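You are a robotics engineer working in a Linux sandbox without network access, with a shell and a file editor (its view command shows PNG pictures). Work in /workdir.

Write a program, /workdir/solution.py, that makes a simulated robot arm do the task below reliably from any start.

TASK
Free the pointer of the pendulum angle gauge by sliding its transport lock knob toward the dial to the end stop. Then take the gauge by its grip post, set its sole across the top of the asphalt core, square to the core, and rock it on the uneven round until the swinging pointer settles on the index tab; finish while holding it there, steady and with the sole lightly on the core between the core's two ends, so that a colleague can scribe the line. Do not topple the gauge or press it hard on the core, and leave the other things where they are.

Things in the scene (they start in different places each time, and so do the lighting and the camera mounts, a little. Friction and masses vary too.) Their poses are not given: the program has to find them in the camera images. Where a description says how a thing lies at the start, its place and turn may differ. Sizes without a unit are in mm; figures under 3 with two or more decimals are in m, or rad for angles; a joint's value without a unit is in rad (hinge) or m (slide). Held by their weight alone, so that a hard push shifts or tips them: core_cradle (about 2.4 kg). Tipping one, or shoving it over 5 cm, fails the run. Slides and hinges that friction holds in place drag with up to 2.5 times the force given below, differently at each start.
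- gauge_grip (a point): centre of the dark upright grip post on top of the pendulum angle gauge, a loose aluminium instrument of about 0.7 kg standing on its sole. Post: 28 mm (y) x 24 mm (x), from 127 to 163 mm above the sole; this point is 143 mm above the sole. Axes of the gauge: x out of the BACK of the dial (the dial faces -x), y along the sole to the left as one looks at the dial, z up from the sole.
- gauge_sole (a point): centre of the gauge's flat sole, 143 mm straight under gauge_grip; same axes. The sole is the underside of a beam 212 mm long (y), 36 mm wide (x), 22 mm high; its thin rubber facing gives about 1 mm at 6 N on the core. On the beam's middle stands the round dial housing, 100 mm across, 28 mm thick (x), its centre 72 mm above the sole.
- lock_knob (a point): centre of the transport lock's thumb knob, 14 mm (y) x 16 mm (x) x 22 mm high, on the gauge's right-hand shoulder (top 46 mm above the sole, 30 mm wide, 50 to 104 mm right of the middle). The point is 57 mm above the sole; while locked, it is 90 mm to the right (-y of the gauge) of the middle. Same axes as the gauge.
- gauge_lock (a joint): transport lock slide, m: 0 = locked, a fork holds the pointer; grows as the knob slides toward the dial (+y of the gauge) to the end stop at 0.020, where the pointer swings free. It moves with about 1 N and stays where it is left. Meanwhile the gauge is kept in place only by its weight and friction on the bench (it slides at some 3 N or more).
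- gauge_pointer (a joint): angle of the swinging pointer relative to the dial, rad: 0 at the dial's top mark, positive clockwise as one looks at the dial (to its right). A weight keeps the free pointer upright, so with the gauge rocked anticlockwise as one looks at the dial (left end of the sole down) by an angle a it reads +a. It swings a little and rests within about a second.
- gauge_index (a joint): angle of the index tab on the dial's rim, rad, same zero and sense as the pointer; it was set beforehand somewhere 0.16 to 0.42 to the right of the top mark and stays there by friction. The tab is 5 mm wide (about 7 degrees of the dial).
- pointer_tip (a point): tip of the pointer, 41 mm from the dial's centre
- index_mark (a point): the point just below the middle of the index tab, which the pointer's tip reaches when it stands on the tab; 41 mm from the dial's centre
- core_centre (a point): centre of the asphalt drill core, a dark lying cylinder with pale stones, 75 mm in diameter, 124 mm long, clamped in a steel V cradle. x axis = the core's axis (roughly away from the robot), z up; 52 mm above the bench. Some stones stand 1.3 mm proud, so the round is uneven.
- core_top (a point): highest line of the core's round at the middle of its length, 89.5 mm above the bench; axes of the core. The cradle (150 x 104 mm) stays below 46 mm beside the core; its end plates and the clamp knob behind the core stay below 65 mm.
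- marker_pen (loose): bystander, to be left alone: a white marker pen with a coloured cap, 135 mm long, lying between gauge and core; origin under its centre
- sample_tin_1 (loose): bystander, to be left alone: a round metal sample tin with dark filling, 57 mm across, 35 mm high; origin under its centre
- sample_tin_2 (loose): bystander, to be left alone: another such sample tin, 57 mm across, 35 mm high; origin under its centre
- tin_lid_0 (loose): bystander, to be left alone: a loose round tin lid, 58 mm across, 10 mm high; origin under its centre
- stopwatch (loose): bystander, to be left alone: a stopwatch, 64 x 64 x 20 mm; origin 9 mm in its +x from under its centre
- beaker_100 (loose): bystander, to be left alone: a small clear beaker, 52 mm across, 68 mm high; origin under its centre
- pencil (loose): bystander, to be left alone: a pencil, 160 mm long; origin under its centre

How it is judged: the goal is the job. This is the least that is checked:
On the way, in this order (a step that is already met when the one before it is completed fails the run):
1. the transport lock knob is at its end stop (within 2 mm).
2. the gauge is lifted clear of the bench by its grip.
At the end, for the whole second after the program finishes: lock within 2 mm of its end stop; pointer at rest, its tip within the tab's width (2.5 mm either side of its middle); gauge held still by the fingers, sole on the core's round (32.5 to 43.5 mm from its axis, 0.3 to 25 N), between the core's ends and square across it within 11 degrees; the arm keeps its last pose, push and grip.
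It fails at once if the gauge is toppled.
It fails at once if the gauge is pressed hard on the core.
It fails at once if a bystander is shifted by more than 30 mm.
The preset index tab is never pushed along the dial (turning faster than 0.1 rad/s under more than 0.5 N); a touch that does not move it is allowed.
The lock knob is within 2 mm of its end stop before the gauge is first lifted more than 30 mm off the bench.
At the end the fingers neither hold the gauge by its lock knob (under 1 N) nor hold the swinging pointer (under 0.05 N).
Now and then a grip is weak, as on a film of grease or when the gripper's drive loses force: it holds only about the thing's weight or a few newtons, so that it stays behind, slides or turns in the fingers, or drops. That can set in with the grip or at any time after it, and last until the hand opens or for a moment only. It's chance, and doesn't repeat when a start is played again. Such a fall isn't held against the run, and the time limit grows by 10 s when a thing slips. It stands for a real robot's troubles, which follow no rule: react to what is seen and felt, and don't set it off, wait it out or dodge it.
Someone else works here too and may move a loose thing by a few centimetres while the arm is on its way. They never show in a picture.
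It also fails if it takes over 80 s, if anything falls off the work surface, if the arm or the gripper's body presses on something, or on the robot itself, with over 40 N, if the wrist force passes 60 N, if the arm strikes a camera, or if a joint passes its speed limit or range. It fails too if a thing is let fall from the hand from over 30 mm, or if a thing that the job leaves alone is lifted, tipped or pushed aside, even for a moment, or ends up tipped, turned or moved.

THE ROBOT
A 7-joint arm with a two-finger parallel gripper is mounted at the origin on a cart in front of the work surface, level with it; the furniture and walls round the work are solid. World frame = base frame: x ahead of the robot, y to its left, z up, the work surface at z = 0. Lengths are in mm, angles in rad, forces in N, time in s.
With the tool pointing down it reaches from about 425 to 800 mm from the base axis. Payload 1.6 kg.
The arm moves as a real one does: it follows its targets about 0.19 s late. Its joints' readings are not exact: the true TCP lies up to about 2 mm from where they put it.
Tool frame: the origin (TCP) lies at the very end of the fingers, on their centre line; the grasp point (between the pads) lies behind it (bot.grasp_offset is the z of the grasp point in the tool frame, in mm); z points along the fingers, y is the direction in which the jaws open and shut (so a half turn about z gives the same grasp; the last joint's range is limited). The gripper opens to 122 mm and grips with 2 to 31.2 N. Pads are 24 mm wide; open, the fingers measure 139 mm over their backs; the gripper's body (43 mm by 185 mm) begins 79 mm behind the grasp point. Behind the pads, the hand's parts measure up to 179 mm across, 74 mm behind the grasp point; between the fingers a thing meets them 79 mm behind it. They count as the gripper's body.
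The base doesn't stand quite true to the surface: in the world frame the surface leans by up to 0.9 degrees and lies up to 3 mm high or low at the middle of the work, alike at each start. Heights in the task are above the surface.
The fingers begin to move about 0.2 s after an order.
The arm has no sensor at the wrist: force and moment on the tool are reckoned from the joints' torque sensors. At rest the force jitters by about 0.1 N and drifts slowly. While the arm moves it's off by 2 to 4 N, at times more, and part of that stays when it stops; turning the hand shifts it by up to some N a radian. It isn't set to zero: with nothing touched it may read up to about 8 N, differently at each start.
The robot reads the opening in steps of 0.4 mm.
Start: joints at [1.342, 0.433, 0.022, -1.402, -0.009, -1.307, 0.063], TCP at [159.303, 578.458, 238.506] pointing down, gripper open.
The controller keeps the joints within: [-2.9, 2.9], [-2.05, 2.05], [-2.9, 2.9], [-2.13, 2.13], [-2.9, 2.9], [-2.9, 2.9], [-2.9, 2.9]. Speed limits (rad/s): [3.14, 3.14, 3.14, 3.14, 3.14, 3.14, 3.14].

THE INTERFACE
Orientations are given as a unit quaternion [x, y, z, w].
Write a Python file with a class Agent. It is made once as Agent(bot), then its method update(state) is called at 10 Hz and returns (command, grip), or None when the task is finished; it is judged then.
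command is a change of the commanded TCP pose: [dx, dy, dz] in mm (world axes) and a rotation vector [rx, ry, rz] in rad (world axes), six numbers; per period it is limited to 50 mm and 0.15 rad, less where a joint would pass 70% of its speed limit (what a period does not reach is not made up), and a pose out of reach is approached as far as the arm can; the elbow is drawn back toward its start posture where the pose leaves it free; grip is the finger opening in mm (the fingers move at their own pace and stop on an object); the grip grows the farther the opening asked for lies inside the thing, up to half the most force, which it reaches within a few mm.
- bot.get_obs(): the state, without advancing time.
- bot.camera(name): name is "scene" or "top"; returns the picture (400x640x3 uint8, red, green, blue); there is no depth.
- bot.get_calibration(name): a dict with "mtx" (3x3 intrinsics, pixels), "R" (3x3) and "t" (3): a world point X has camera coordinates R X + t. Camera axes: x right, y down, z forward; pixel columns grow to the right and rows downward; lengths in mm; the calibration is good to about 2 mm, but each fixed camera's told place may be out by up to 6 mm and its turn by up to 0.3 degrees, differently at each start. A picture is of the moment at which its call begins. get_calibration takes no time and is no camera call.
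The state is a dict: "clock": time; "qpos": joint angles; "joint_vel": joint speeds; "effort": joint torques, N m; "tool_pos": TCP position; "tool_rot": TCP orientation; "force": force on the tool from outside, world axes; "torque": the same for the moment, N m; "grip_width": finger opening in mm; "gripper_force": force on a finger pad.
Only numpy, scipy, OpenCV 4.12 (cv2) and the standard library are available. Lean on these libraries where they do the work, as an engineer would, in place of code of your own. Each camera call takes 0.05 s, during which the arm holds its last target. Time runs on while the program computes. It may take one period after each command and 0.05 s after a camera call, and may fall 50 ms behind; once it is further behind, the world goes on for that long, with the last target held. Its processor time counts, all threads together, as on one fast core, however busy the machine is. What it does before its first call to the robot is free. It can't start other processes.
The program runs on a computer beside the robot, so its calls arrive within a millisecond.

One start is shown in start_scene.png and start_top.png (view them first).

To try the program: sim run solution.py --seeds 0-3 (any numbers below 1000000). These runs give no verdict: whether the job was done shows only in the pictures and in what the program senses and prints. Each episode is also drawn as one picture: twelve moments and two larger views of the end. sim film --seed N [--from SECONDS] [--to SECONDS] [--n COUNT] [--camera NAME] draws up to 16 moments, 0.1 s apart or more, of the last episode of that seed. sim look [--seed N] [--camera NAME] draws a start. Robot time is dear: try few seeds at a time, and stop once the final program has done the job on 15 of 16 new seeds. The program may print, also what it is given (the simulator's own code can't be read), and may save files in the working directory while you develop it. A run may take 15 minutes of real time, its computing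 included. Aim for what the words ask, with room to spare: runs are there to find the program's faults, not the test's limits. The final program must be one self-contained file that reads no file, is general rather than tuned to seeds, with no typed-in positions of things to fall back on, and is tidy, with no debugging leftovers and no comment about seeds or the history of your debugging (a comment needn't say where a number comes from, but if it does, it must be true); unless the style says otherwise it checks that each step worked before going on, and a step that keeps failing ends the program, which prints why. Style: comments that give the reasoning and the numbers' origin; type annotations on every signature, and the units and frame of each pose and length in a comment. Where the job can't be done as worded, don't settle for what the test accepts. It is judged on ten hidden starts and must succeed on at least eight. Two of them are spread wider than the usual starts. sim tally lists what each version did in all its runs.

View /workdir/start_scene.png

View /workdir/start_top.png

```bash
cd /workdir; ls -la; sim --help; sim run --help; sim look --help; sim film --help; nproc; python3 -V; python3 -c "import numpy,scipy,cv2;print(numpy.__version__,scipy.__version__,cv2.__version__)"
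```

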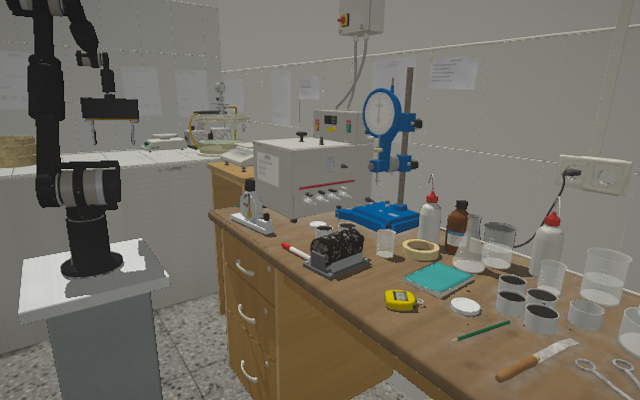

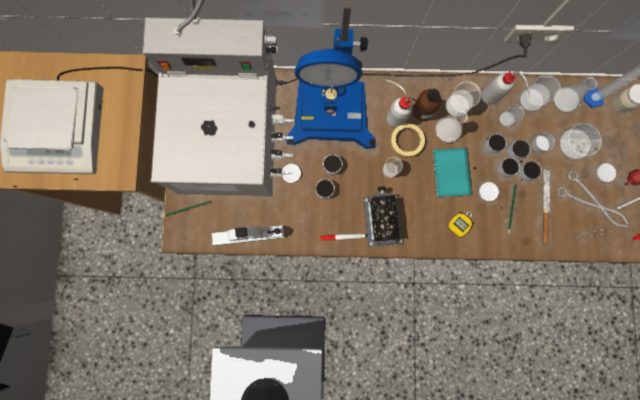

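```text
total 672
drwxr-xr-x  3 agent agent   4096 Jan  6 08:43 .
drwxr-xr-x 23 root  root    4096 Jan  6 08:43 ..
drwxr-xr-x  2 agent agent   4096 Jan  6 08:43 pics
-rw-r--r--  1 agent agent 334032 Jan  1  1970 start_scene.png
-rw-r--r--  1 agent agent 339919 Jan  1  1970 start_top.png
usage: sim [-h] {run,look,film,tally} ...

positional arguments:
  {run,look,film,tally}

options:
  -h, --help            show this help message and exit
usage: sim run [-h] [--seeds SEEDS] [--film] program

positional arguments:
  program

options:
  -h, --help     show this help message and exit
  --seeds SEEDS
  --film
usage: sim look [-h] [--seed SEED] [--camera CAMERA]

options:
  -h, --help       show this help message and exit
  --seed SEED
  --camera CAMERA
usage: sim film [-h] [--seed SEED] [--from START] [--to STOP] [--n N]
                [--camera CAMERA]

options:
  -h, --help       show this help message and exit
  --seed SEED
  --from START
  --to STOP
  --n N
  --camera CAMERA
4
Python 3.13.15
2.3.5 1.16.1 4.12.0
```

```bash
cd /workdir; mkdir -p d; cat > probe.py <<'E'
import numpy as np, cv2, pickle, time, os
class Agent:
    def __init__(s, bot):
        s.b=bot
    def update(s, st):
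        d={'st':st,'go':s.b.grasp_offset}
        for n in('scene','top'):
            d[n]=s.b.camera(n); d[n+'2']=s.b.camera(n); d['c'+n]=s.b.get_calibration(n)
        k=len([f for f in os.listdir('/workdir/d') if f.startswith('s')])
        pickle.dump(d,open(f'/workdir/d/s{k}.pkl','wb'))
        print(k,st,d['go'],d['cscene'],d['ctop'],dir(s.b))
        return None
E
sim run probe.py --seeds 0; ls d pics; sim look --seed 1; sim tally
```

```text
seed 0: ran (1.5 s)
  peaks (forces smoothed over 0.04 s; joint_speed as a share of its limit): {'wrist_N': 0.23, 'joint_speed': 0.0}
  printed:
    0 {'clock': 0.0, 'qpos': array([ 1.34655213,  0.43317576,  0.02573572, -1.40939582, -0.00588198,
           -1.30600475,  0.06537274]), 'joint_vel': array([-0.00796935, -0.00331477, -0.00804312, -0.00100976, -0.01250812,
            0.00232428, -0.00270051]), 'effort': array([  0.5021963 , -27.00938288,  -0.53788469,   8.06154609,
            -0.05215576,  -0.6555044 ,  -0.0726889 ]), 'tool_pos': array([153.33145668, 577.25241374, 235.1806452 ]), 'tool_rot': array([ 7.94216425e-01,  6.07619918e-01, -4.26662399e-03,  3.19612594e-04]), 'force': array([ 1.44997956,  1.45052613, -2.34438537]), 'torque': array([ 0.18638068, -0.34862399, -0.10222035]), 'gripper_force': 0.0, 'grip_width': 121.878} -11.5 {'mtx': array([[378.40580244,   0.        , 316.7370284 ],
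           [  0.        , 378.40580244, 201.77814429],
           [  0.        ,   0.        ,   1.        ]]), 'R': array([[ 0.80970303, -0.585832  , -0.03437828],
           [-0.18431736, -0.19826098, -0.96266282],
           [ 0.55714281,  0.78580752, -0.26851152]]), 't': array([-558.23812703,  176.58952871,  976.02063648])} {'mtx': array([[473.92201469,   0.        , 323.21303128],
           [  0.        , 473.92201469, 197.01131264],
           [  0.        ,   0.        ,   1.        ]]), 'R': array([[ 0.00271126, -0.99993232,  0.01131382],
           [-0.9923822 , -0.00408395, -0.12312957],
           [ 0.12316744, -0.0108938 , -0.99232611]]), 't': array([-144.90157982,  601.18111454, 1347.69883333])} ['MotionError', '__class__', '__delattr__', '__dict__', '__dir__', '__doc__', '__eq__', '__format__', '__ge__', '__getattribute__', '__getstate__', '__gt__', '__hash__', '__init__', '__init_subclass__', '__le__', '__lt__', '__module__', '__ne__', '__new__', '__reduce__', '__reduce_ex__', '__repr__', '__setattr__', '__sizeof__', '__str__', '__subclasshook__', '__weakref__', 'camera', 'get_calibration', 'get_obs', 'grasp_offset']
1 run
d:
s0.pkl

pics:
picture: /workdir/pics/look_1.png
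version 1, probe.py: 1 runs, on seeds 0; peak wrist force 0 N, highest fall 0 mm, largest shift of a thing to be left alone 0 mm
The program as it stands hasn't run.
```

```bash
cd /workdir; sed -i 's/print(k,st.*/print(k)/' probe.py; sim run probe.py --seeds 1-7 | grep -v peaks; ls pics; cat > v.py <<'E'
import pickle,cv2,numpy as np
rows=[]
for k in range(8):
    d=pickle.load(open(f'd/s{k}.pkl','rb'))
    for n in ('scene','top'):
        c=d['c'+n]; print(k,n,(-c['R'].T@c['t']).round(0),c['mtx'][0].round(1), np.abs(d[n].astype(int)-d[n+'2']).mean())
    rows.append(np.hstack([d['scene'][130:330,180:480],d['top'][110:310,150:450]]))
im=np.vstack([np.hstack(rows[i:i+2]) for i in range(0,8,2)])
cv2.imwrite('o.png',cv2.resize(im,None,fx=1.6,fy=1.6,interpolation=cv2.INTER_CUBIC)[:,:,::-1])
E
python3 v.py
```

View /workdir/o.png

View /workdir/pics/look_1.png

```text
seed 1: ran (1.5 s)
  printed:
    1
seed 2: ran (1.5 s)
  printed:
    2
seed 3: ran (1.5 s)
  printed:
    3
seed 4: ran (1.5 s)
  printed:
    4
seed 5: ran (1.5 s)
  printed:
    5
seed 6: ran (1.5 s)
  printed:
    6
seed 7: ran (1.5 s)
  printed:
    7
7 run
look_1.png
0 scene [  -59. -1059.   413.] [378.4   0.  316.7] 0.6798450520833333
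0 top [ 431. -128. 1413.] [473.9   0.  323.2] 0.38910807291666666
1 scene [  -43. -1041.   415.] [378.4   0.  316.7] 0.7615872395833333
1 top [ 431. -138. 1409.] [473.9   0.  323.2] 0.39711588541666665
2 scene [  -64. -1059.   422.] [378.4   0.  316.7] 0.74971875
2 top [ 417. -146. 1438.] [473.9   0.  323.2] 0.39214322916666666
3 scene [  -54. -1047.   426.] [378.4   0.  316.7] 0.7624348958333333
3 top [ 433. -146. 1432.] [473.9   0.  323.2] 0.3921380208333333
4 scene [  -48. -1037.   437.] [378.4   0.  316.7] 0.72020703125
4 top [ 433. -140. 1405.] [473.9   0.  323.2] 0.3833138020833333
5 scene [  -52. -1031.   414.] [378.4   0.  316.7] 0.7596953125
5 top [ 408. -140. 1436.] [473.9   0.  323.2] 0.3954296875
6 scene [  -41. -1031.   438.] [378.4   0.  316.7] 0.74047265625
6 top [ 415. -159. 1436.] [473.9   0.  323.2] 0.4143828125
7 scene [  -73. -1052.   410.] [378.4   0.  316.7] 0.7217135416666667
7 top [ 432. -130. 1405.] [473.9   0.  323.2] 0.41274088541666665
```

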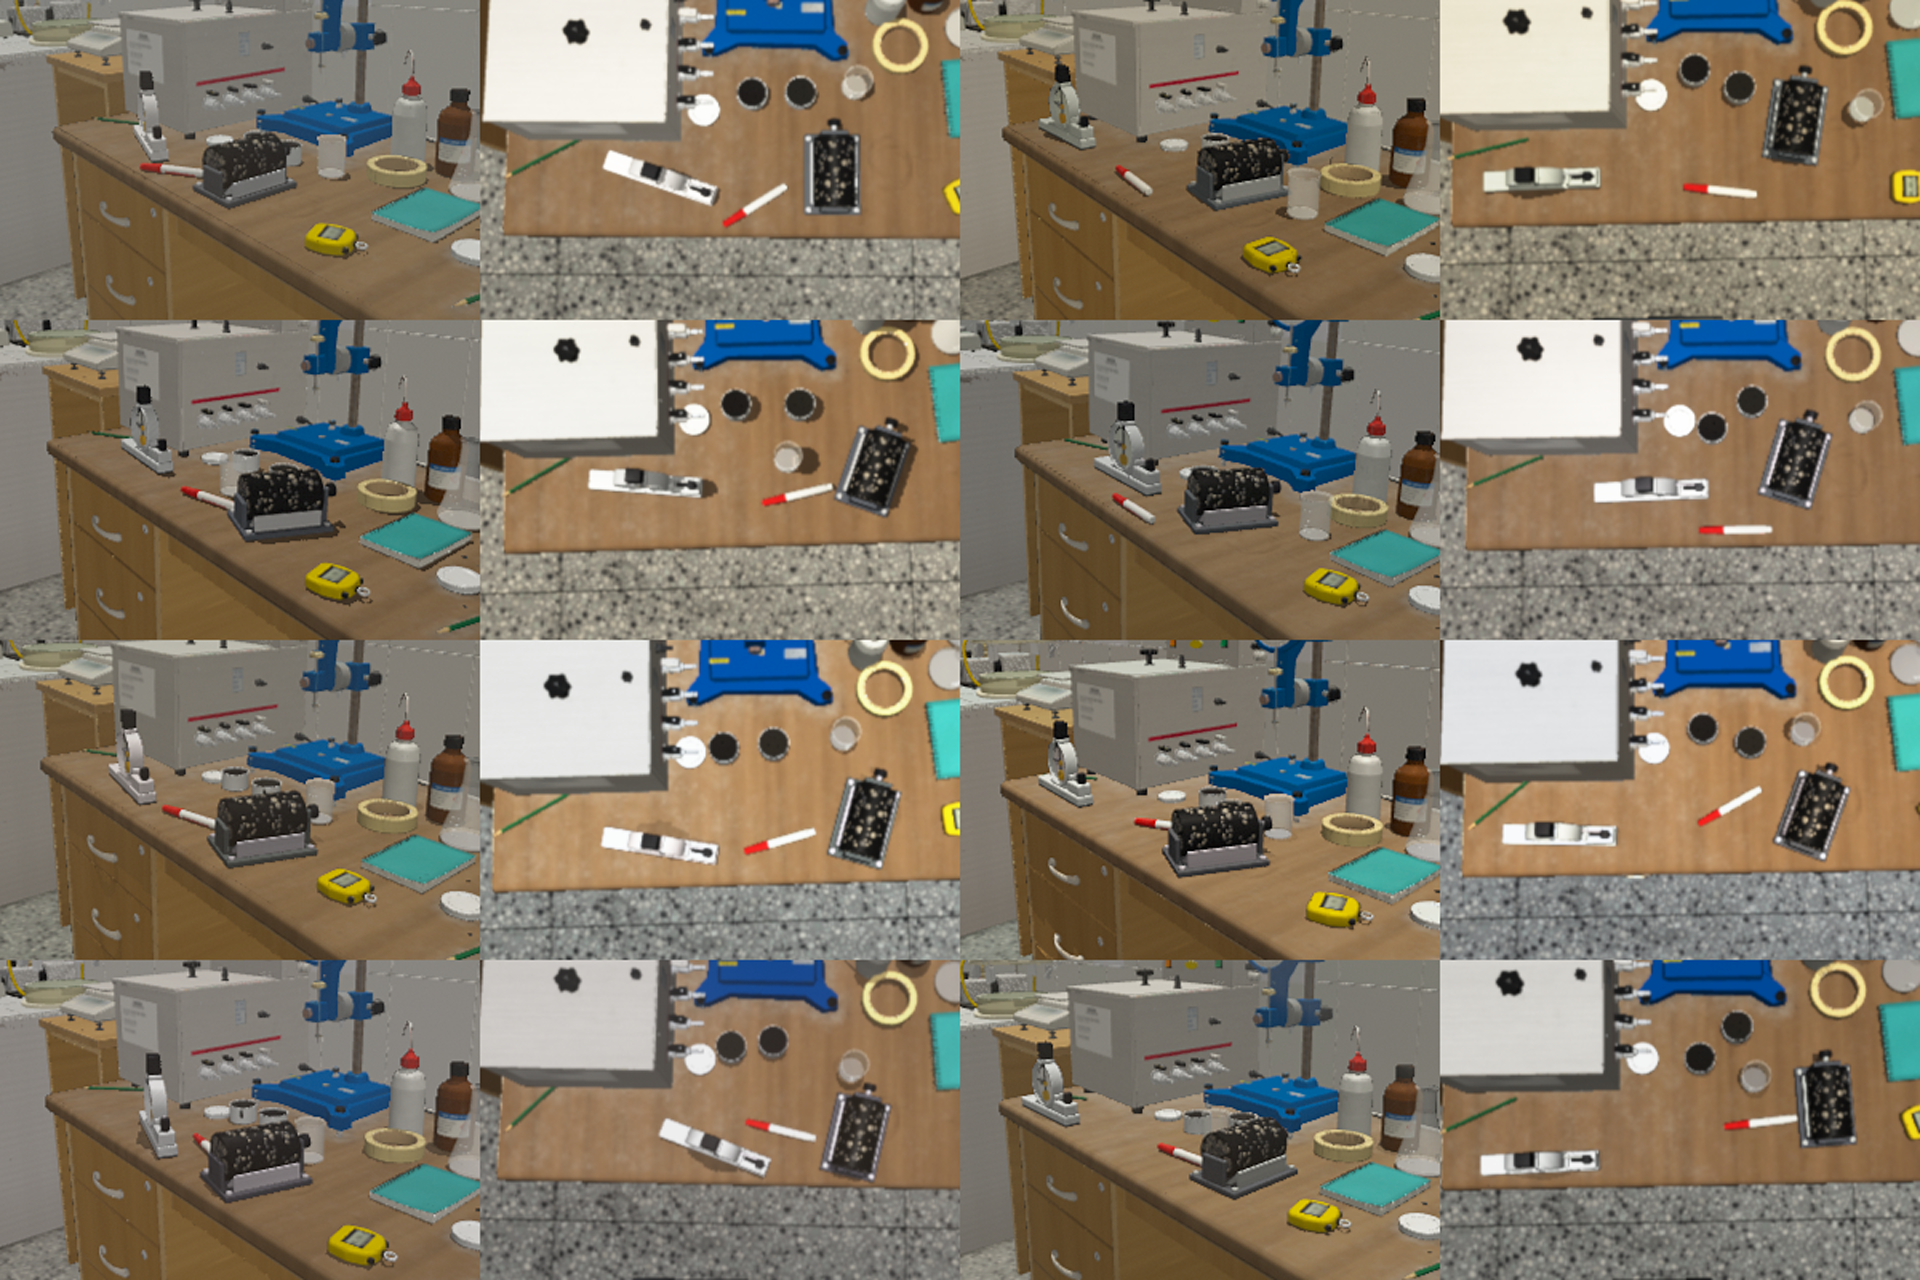

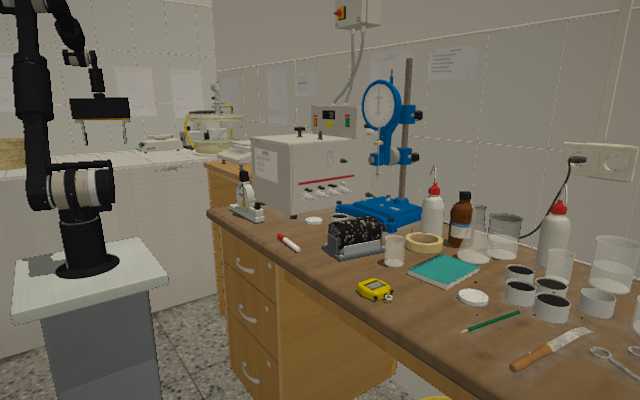

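```bash
cd /workdir; cat > v.py <<'E'
import pickle,cv2,numpy as np
S=[(94,72),(664-600,66),(90,268-200),(704-600,272-200)]
T=[(413-300,111),(963-900,112),(403-300,302-200),(1032-900,306-200)]
C=[(520-300,105),(1122-900,75),(546-300,293-200),(1122-900,290-200)]
rows=[]
for k in range(4):
    d=pickle.load(open(f'd/s{k}.pkl','rb'))
    def cr(n,x,y,w,h): return cv2.resize(d[n][y-h:y+h,x-w:x+w],(int(w*400/h),400),interpolation=cv2.INTER_NEAREST)
    rows.append(np.hstack([cr('scene',180+S[k][0],130+S[k][1],28,33),cr('top',150+T[k][0],110+T[k][1],45,25),cr('top',150+C[k][0],110+C[k][1],33,40)]))
cv2.imwrite('o.png',np.vstack(rows)[:,:,::-1])
E
python3 v.py
```

View /workdir/o.png

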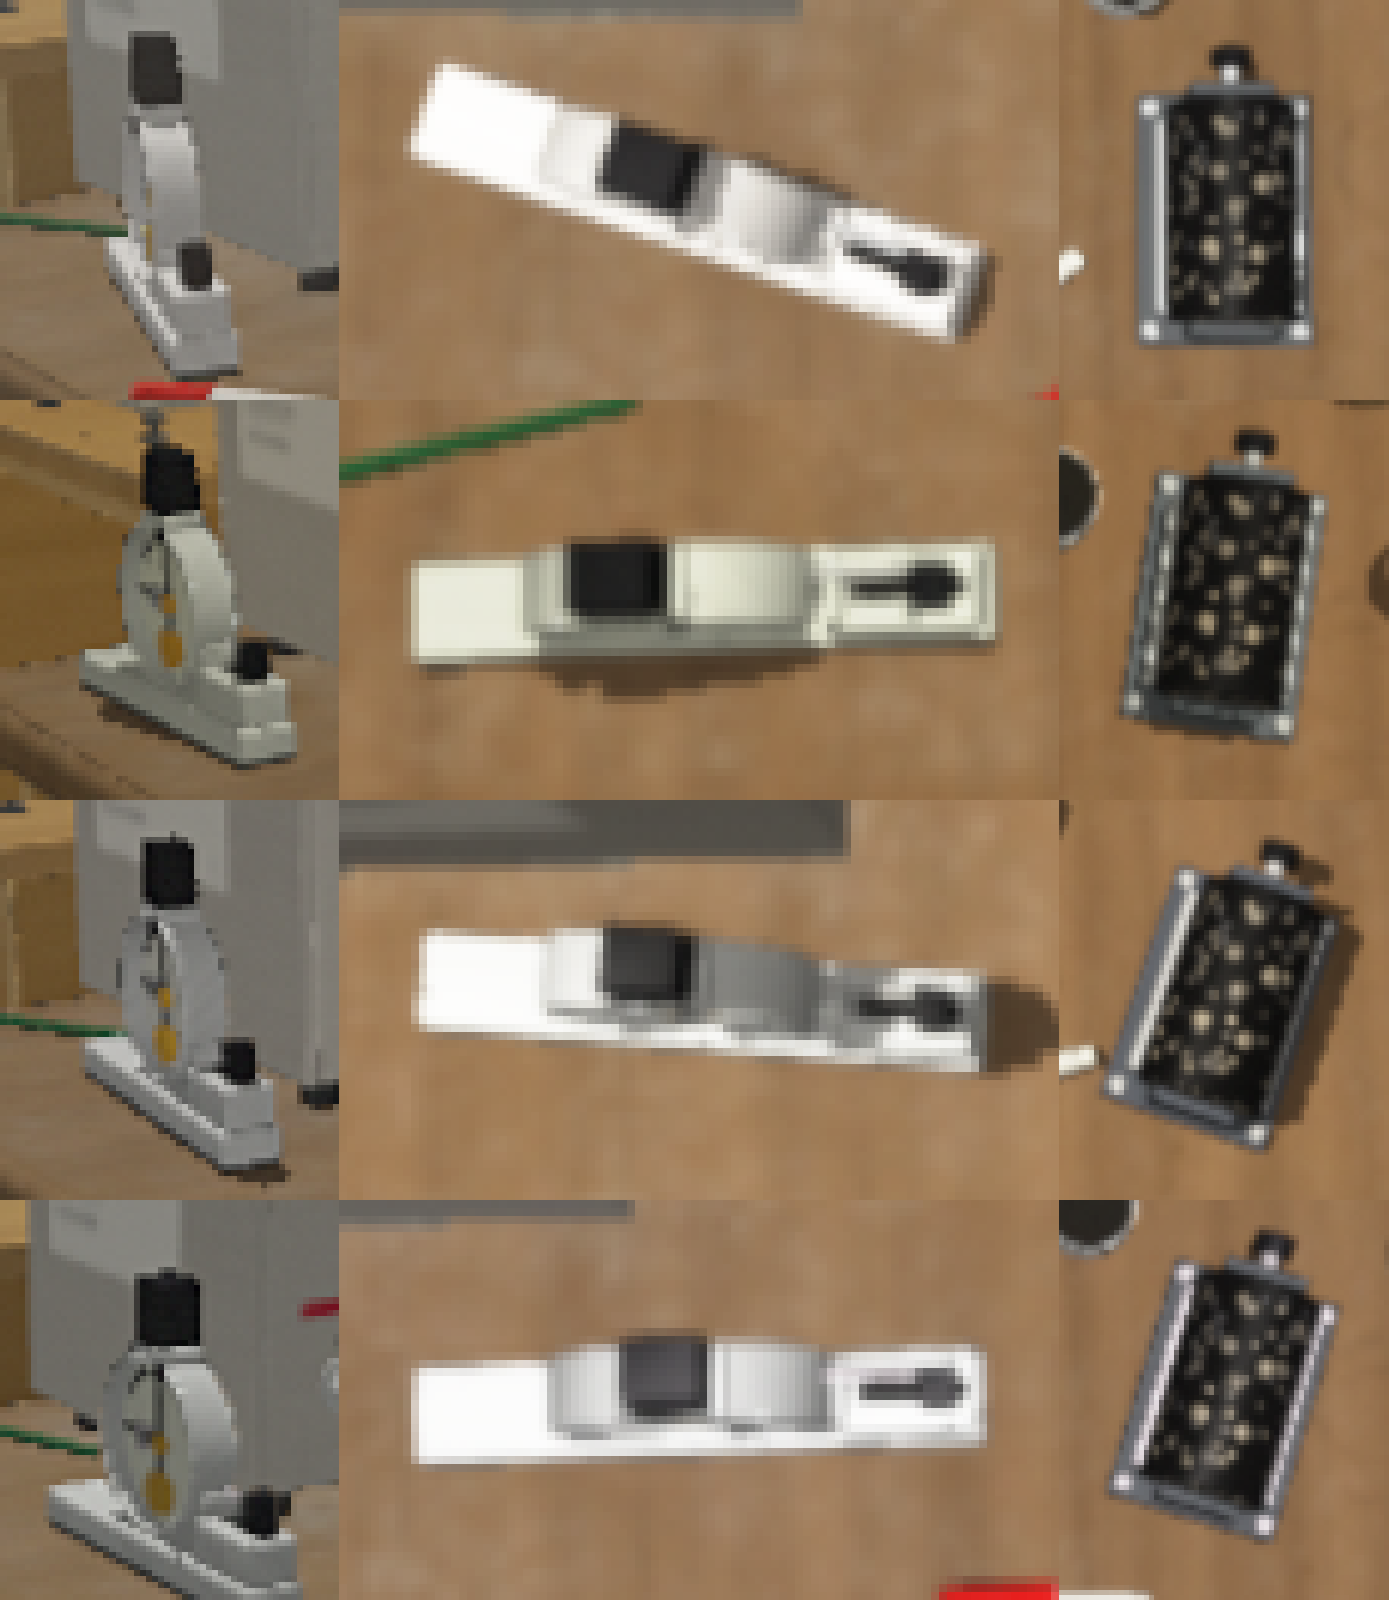

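```bash
cd /workdir; cat > g.py <<'E'
import pickle,numpy as np
def bp(c,u,v,z):
    o=-c['R'].T@c['t']; r=c['R'].T@np.linalg.solve(c['mtx'],[u,v,1]); return o+r*(z-o[2])/r[2]
d=pickle.load(open('d/s3.pkl','rb')); c=d['ctop']
x0,y0=150+132-45,110+106-25
for n,(u,v,z) in dict(post=(658,1375,163),knob=(942,1388,68),l=(413,1415,22),r=(985,1396,22)).items():
    print(n,bp(c,x0+(u-339)/8-.5,y0+(v-1200)/8-.5,z))
print('core',bp(c,150+222,110+90,70))
for k,(u,v) in enumerate([(660,122),(1610,113),(650,438),(1610,440)]):
  c=pickle.load(open(f'd/s{k}.pkl','rb'))['ctop']
  print('oven',[bp(c,150+(u%960-480)/1.6,110+(v%320)/1.6,z).round() for z in (200,250)])
E
python3 g.py
cat > probe2.py <<'E'
import numpy as np, cv2, pickle
from scipy.spatial.transform import Rotation as Rot
def down(yaw,roll=0): return Rot.from_euler('z',yaw)*Rot.from_euler('x',np.pi+roll)
class Agent:
    def __init__(s, bot):
        s.b=bot; s.g=s.run(); s.log=[]; s.sh=[]; s.grip=122; s.p=None
    def update(s, st):
        s.st=st; s.log.append(st)
        if s.p is None: s.p=st['tool_pos'].copy(); s.R=Rot.from_quat(st['tool_rot'])
        c=next(s.g,None)
        if c is None:
            pickle.dump((s.log,s.sh),open('/workdir/d/p2.pkl','wb')); return None
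        return c,s.grip
    def mv(s,p,R,v=250,w=1.0,wait=6):
        dp=np.array(p,float)-s.p; dr=(R*s.R.inv()).as_rotvec()
        n=int(max(3,np.ceil(15*max(np.linalg.norm(dp)/v,np.linalg.norm(dr)/w))))
        t=np.linspace(0,1,n+1); f=np.diff(t*t*(3-2*t))
        for a in f: yield np.r_[dp*a,dr*a]
        s.p=np.array(p,float); s.R=R
        for i in range(wait): yield np.zeros(6)
        print(round(s.st['clock'],1),s.p,(s.st['tool_pos']-s.p).round(2),(Rot.from_quat(s.st['tool_rot'])*R.inv()).as_rotvec().round(4),s.st['force'].round(1),s.st['qpos'].round(2))
    def shot(s):
        d={'st':s.st}
        for n in('scene','top'):
            d[n]=s.b.camera(n); d['c'+n]=s.b.get_calibration(n)
        s.sh.append(d)
    def run(s):
        s.shot()
        yield from s.mv([400,420,300],down(0.6)); s.shot()
        yield from s.mv([490,250,260],down(0)); s.shot()
        s.grip=0
        yield from s.mv([490,60,220],down(0)); s.shot()
        yield from s.mv([490,60,220],down(1.57)); s.shot()
        s.grip=60
        yield from s.mv([500,-300,220],down(0)); s.shot()
        yield from s.mv([250,-680,250],down(0.9)); s.shot()
        s.grip=0
        yield from s.mv([250,-680,250],down(-0.67)); s.shot()
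E
sim run probe2.py --seeds 3; ls pics
```

```text
post [528.02936384 -28.51725835 163.        ]
knob [ 529.24890219 -122.02652473   68.        ]
l [524.81733019  75.69733406  22.        ]
r [ 529.33098288 -137.20070134   22.        ]
core [ 567.5588442 -296.2489808   70.       ]
oven [array([609.,  16., 200.]), array([602.,  10., 250.])]
oven [array([596.,  13., 200.]), array([589.,   7., 250.])]
oven [array([607.,  22., 200.]), array([599.,  15., 250.])]
oven [array([598.,  21., 200.]), array([591.,  14., 250.])]
seed 3: ran (20.5 s)
  peaks (forces smoothed over 0.04 s; joint_speed as a share of its limit): {'wrist_N': 1.14, 'joint_speed': 0.3}; upsets: ['angle_gauge was moved 25 mm at 5.3 s']
  printed:
    2.5 [400. 420. 300.] [5.52 2.8  2.37] [-0.0007 -0.0077 -0.002 ] [ 0.9 -1.4 -0.9] [ 0.95  0.4  -0.12 -1.3   0.04 -1.44  0.23]
    4.4 [490. 250. 260.] [5.75 1.79 2.81] [-0.0049 -0.0063 -0.0038] [ 0.  -1.3  1.3] [ 0.67  0.37 -0.2  -1.46  0.06 -1.32  0.48]
    6.3 [490.  60. 220.] [5.91 1.64 3.36] [-0.0044 -0.0071 -0.0024] [ 1.6 -0.5  0.5] [ 0.35  0.28 -0.19 -1.68  0.05 -1.18  0.14]
    9.4 [490.  60. 220.] [4.93 0.6  3.56] [ 0.007  -0.0047 -0.0047] [ 0.3  1.  -0.3] [ 0.15  0.24  0.04 -1.71 -0.   -1.18 -1.37]
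    12.5 [ 500. -300.  220.] [7.42 1.   0.94] [-0.0037 -0.0035 -0.0032] [ 0.6 -1.1 -0.1] [-0.33  0.46 -0.21 -1.43  0.1  -1.26 -0.55]
    16.0 [ 250. -680.  250.] [6.42 1.22 3.28] [ 0.0023 -0.0084 -0.0034] [ 2.7 -0.2  0.8] [-1.21  0.69  0.09 -0.93 -0.05 -1.52 -2.03]
    19.1 [ 250. -680.  250.] [ 6.86  0.6  -0.93] [-0.0034 -0.0005 -0.0032] [ 0.9 -1.7  0.1] [-1.14  0.72 -0.06 -0.91  0.04 -1.51 -0.51]
seed 3 drawn, picture: /workdir/pics/film_9_3.png
1 run
film_9_3.png
look_1.png
```

```bash
cd /workdir; cat > v.py <<'E'
import pickle,cv2,numpy as np
from scipy.spatial.transform import Rotation as Rot
np.set_printoptions(suppress=True,linewidth=200)
log,sh=pickle.load(open('d/p2.pkl','rb'))
for s in log[:66]: print(round(s['clock'],2),s['tool_pos'].round(1),s['force'].round(2),round(s['grip_width'],1),round(s['gripper_force'],2))
def pr(c,P):
    q=(c['mtx']@(c['R']@P.T+c['t'][:,None])).T; return q[:,:2]/q[:,2:]
tiles=[]
for d in sh:
    R=Rot.from_quat(d['st']['tool_rot']).as_matrix(); p=d['st']['tool_pos']; row=[]
    for n in('scene','top'):
        c=d['c'+n]; u=pr(c,(p+R@[0,0,-80])[None])[0]
        h=60 if np.linalg.norm(c['R']@p+c['t'])>700 else 100
        k=480/(2*h)
        M=np.array([[k,0,240-k*u[0]],[0,k,240-k*u[1]]])
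        im=cv2.warpAffine(d[n],M,(480,480),flags=cv2.INTER_CUBIC)
        im=(255*(im/255.)**.7).astype(np.uint8)
        P=np.array([[0,0,0]]+[[x,y,-90.5] for x in(-21.5,21.5) for y in(-92.5,92.5)])@R.T+p
        for q in pr(c,P): cv2.circle(im,tuple((M@np.r_[q,1]).round().astype(int)),2,(255,0,0),-1)
        row.append(im)
    tiles.append(np.hstack(row))
cv2.imwrite('o.png',np.vstack([np.hstack(tiles[i:i+2]) for i in range(0,8,2)])[:,:,::-1])
E
python3 v.py
```

View /workdir/o.png

View /workdir/pics/film_9_3.png

```text
0.0 [153.3 577.3 235.2] [0.97 0.63 1.32] 121.9 0.0
0.2 [153.4 577.2 235.3] [0.36 0.33 1.2 ] 121.9 0.0
0.3 [153.7 576.9 235.9] [-0.05  0.96  0.9 ] 121.9 0.0
0.4 [159.  574.7 237.7] [0.07 0.5  0.18] 121.9 0.0
0.5 [169.2 570.3 240.8] [ 0.04 -1.08  0.32] 121.9 0.0
0.6 [181.3 564.6 245. ] [-0.27 -0.01 -0.56] 121.9 0.0
0.7 [195.9 556.8 249.5] [ 0.9  -0.02  0.05] 121.9 0.0
0.8 [212.1 546.3 253.3] [ 0.56  0.44 -0.14] 121.9 0.0
0.9 [229.7 534.3 257.6] [ 0.35  0.3  -0.93] 121.9 0.0
1.0 [248.4 521.3 261.8] [ 0.53  0.13 -0.29] 121.9 0.0
1.1 [267.5 507.2 265.1] [0.1  0.41 0.18] 121.9 0.0
1.2 [287.5 494.4 270.1] [-0.78 -0.45 -0.67] 121.9 0.0
1.3 [307.5 481.7 275.6] [ 1.12  0.99 -0.38] 121.9 0.0
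1.4 [326.7 469.1 281. ] [ 1.23 -0.26  0.13] 121.9 0.0
1.5 [344.9 457.2 287.1] [ 0.1  -0.81  0.12] 121.9 0.0
1.6 [362.  446.6 294. ] [ 0.41 -0.95  0.02] 121.9 0.0
1.7 [378.  437.1 299.1] [-0.09 -0.11  0.37] 121.9 0.0
1.8 [392.  427.9 301.1] [ 1.97 -1.96 -0.17] 121.9 0.0
1.9 [399.  424.3 302.4] [ 0.74 -0.28 -0.52] 121.9 0.0
2.0 [403.8 421.2 303.1] [ 1.53 -1.24 -0.29] 121.9 0.0
2.1 [405.6 420.5 303.3] [ 1.15 -0.91 -1.26] 121.9 0.0
2.2 [405.2 421.4 303.2] [ 0.77 -1.02 -1.02] 121.9 0.0
2.3 [405.1 422.  302.8] [ 0.62 -1.01 -0.59] 121.9 0.0
2.4 [405.3 422.5 302.6] [ 0.65 -1.39 -0.56] 121.9 0.0
2.5 [405.5 422.8 302.4] [ 0.86 -1.42 -0.86] 121.9 0.0
2.7 [406.5 422.6 302. ] [ 0.07 -1.2  -0.98] 121.9 0.0
2.8 [407.1 421.9 301.5] [ 0.69 -1.42 -0.15] 121.9 0.0
2.9 [407.5 418.2 300. ] [ 1.06 -0.28  0.65] 121.9 0.0
3.0 [413.9 406.4 298. ] [ 0.49 -0.16 -0.37] 121.9 0.0
3.1 [422.7 390.3 295.2] [ 0.91 -0.82  0.65] 121.9 0.0
3.2 [432.9 371.3 291.4] [1.59 0.04 0.61] 121.9 0.0
3.3 [443.8 351.1 287. ] [ 0.76 -0.78  0.08] 121.9 0.0
3.4 [454.9 330.4 282.3] [ 0.13 -1.51  0.49] 121.9 0.0
3.5 [465.6 310.2 277.5] [ 1.64 -1.55 -0.19] 121.9 0.0
3.6 [475.5 291.  273.7] [ 1.   -0.32 -0.18] 121.9 0.0
3.7 [484.9 272.8 271. ] [ 0.02 -0.86 -0.42] 121.9 0.0
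3.8 [491.5 259.  269.4] [ 1.   -1.21  0.16] 121.9 0.0
3.9 [494.  254.2 267.7] [ 0.55 -0.41 -0.08] 121.9 0.0
4.0 [495.8 250.4 266.8] [ 1.65 -0.25  0.19] 121.9 0.0
4.1 [495.6 251.3 265.5] [ 0.46 -0.42  1.14] 121.9 0.0
4.2 [495.6 251.7 264.5] [ 0.87 -0.73  1.07] 121.9 0.0
4.3 [495.7 251.8 263.6] [ 0.73 -0.79  1.13] 121.9 0.0
4.4 [495.8 251.8 262.8] [ 0.02 -1.34  1.31] 121.9 0.0
4.6 [496.  251.4 261.5] [ 0.14 -1.34  1.98] 121.9 0.0
4.7 [495.7 250.  259.7] [ 0.02 -0.52  1.35] 121.9 0.0
4.8 [494.4 246.8 258. ] [0.63 0.63 0.93] 109.8 0.0
4.9 [495.4 234.3 256.6] [ 0.57 -0.36 -0.18] 91.1 0.0
5.0 [495.9 217.1 254.2] [ 0.73 -0.4  -0.67] 71.7 0.0
5.1 [495.8 197.6 250.8] [ 1.7  -0.78  0.51] 52.0 0.0
5.2 [496.  174.7 246.5] [ 0.83 -0.04 -0.07] 32.6 0.0
5.3 [495.9 151.3 241.9] [ 1.31 -0.42  0.52] 12.8 0.0
5.4 [496.1 128.4 237.3] [ 1.12 -1.02  0.34] 1.8 0.0
5.5 [496.3 106.3 233. ] [ 1.16 -1.08 -0.58] 0.4 0.0
5.6 [496.7  84.9 229.3] [ 1.94 -1.65 -0.59] 0.4 0.0
5.7 [496.3  71.6 226.5] [ 1.77 -0.66  0.7 ] 0.4 0.0
5.8 [496.1  64.3 224.7] [ 2.17 -1.33  0.39] 0.4 0.0
5.9 [496.   60.8 224.1] [ 1.46 -0.94 -0.32] 0.4 0.0
6.0 [495.9  61.2 223.6] [ 1.46 -0.6  -0.27] 0.4 0.0
6.1 [495.9  61.3 223.5] [ 1.6  -0.41 -0.09] 0.4 0.0
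6.2 [495.9  61.6 223.4] [ 1.64 -0.35  0.3 ] 0.4 0.0
6.3 [495.9  61.6 223.4] [ 1.61 -0.55  0.49] 0.4 0.0
6.5 [495.9  61.5 223.3] [ 1.55 -0.21  0.54] 0.4 0.0
6.6 [495.9  61.4 223.3] [ 1.65 -0.03  0.94] 0.4 0.0
6.7 [496.   61.3 223.3] [ 1.44 -0.15  1.26] 0.4 0.0
6.8 [496.   61.2 223.3] [ 0.87 -0.46  0.7 ] 0.4 0.0
6.9 [496.   61.2 223.3] [ 0.72 -0.28  0.4 ] 0.4 0.0
```

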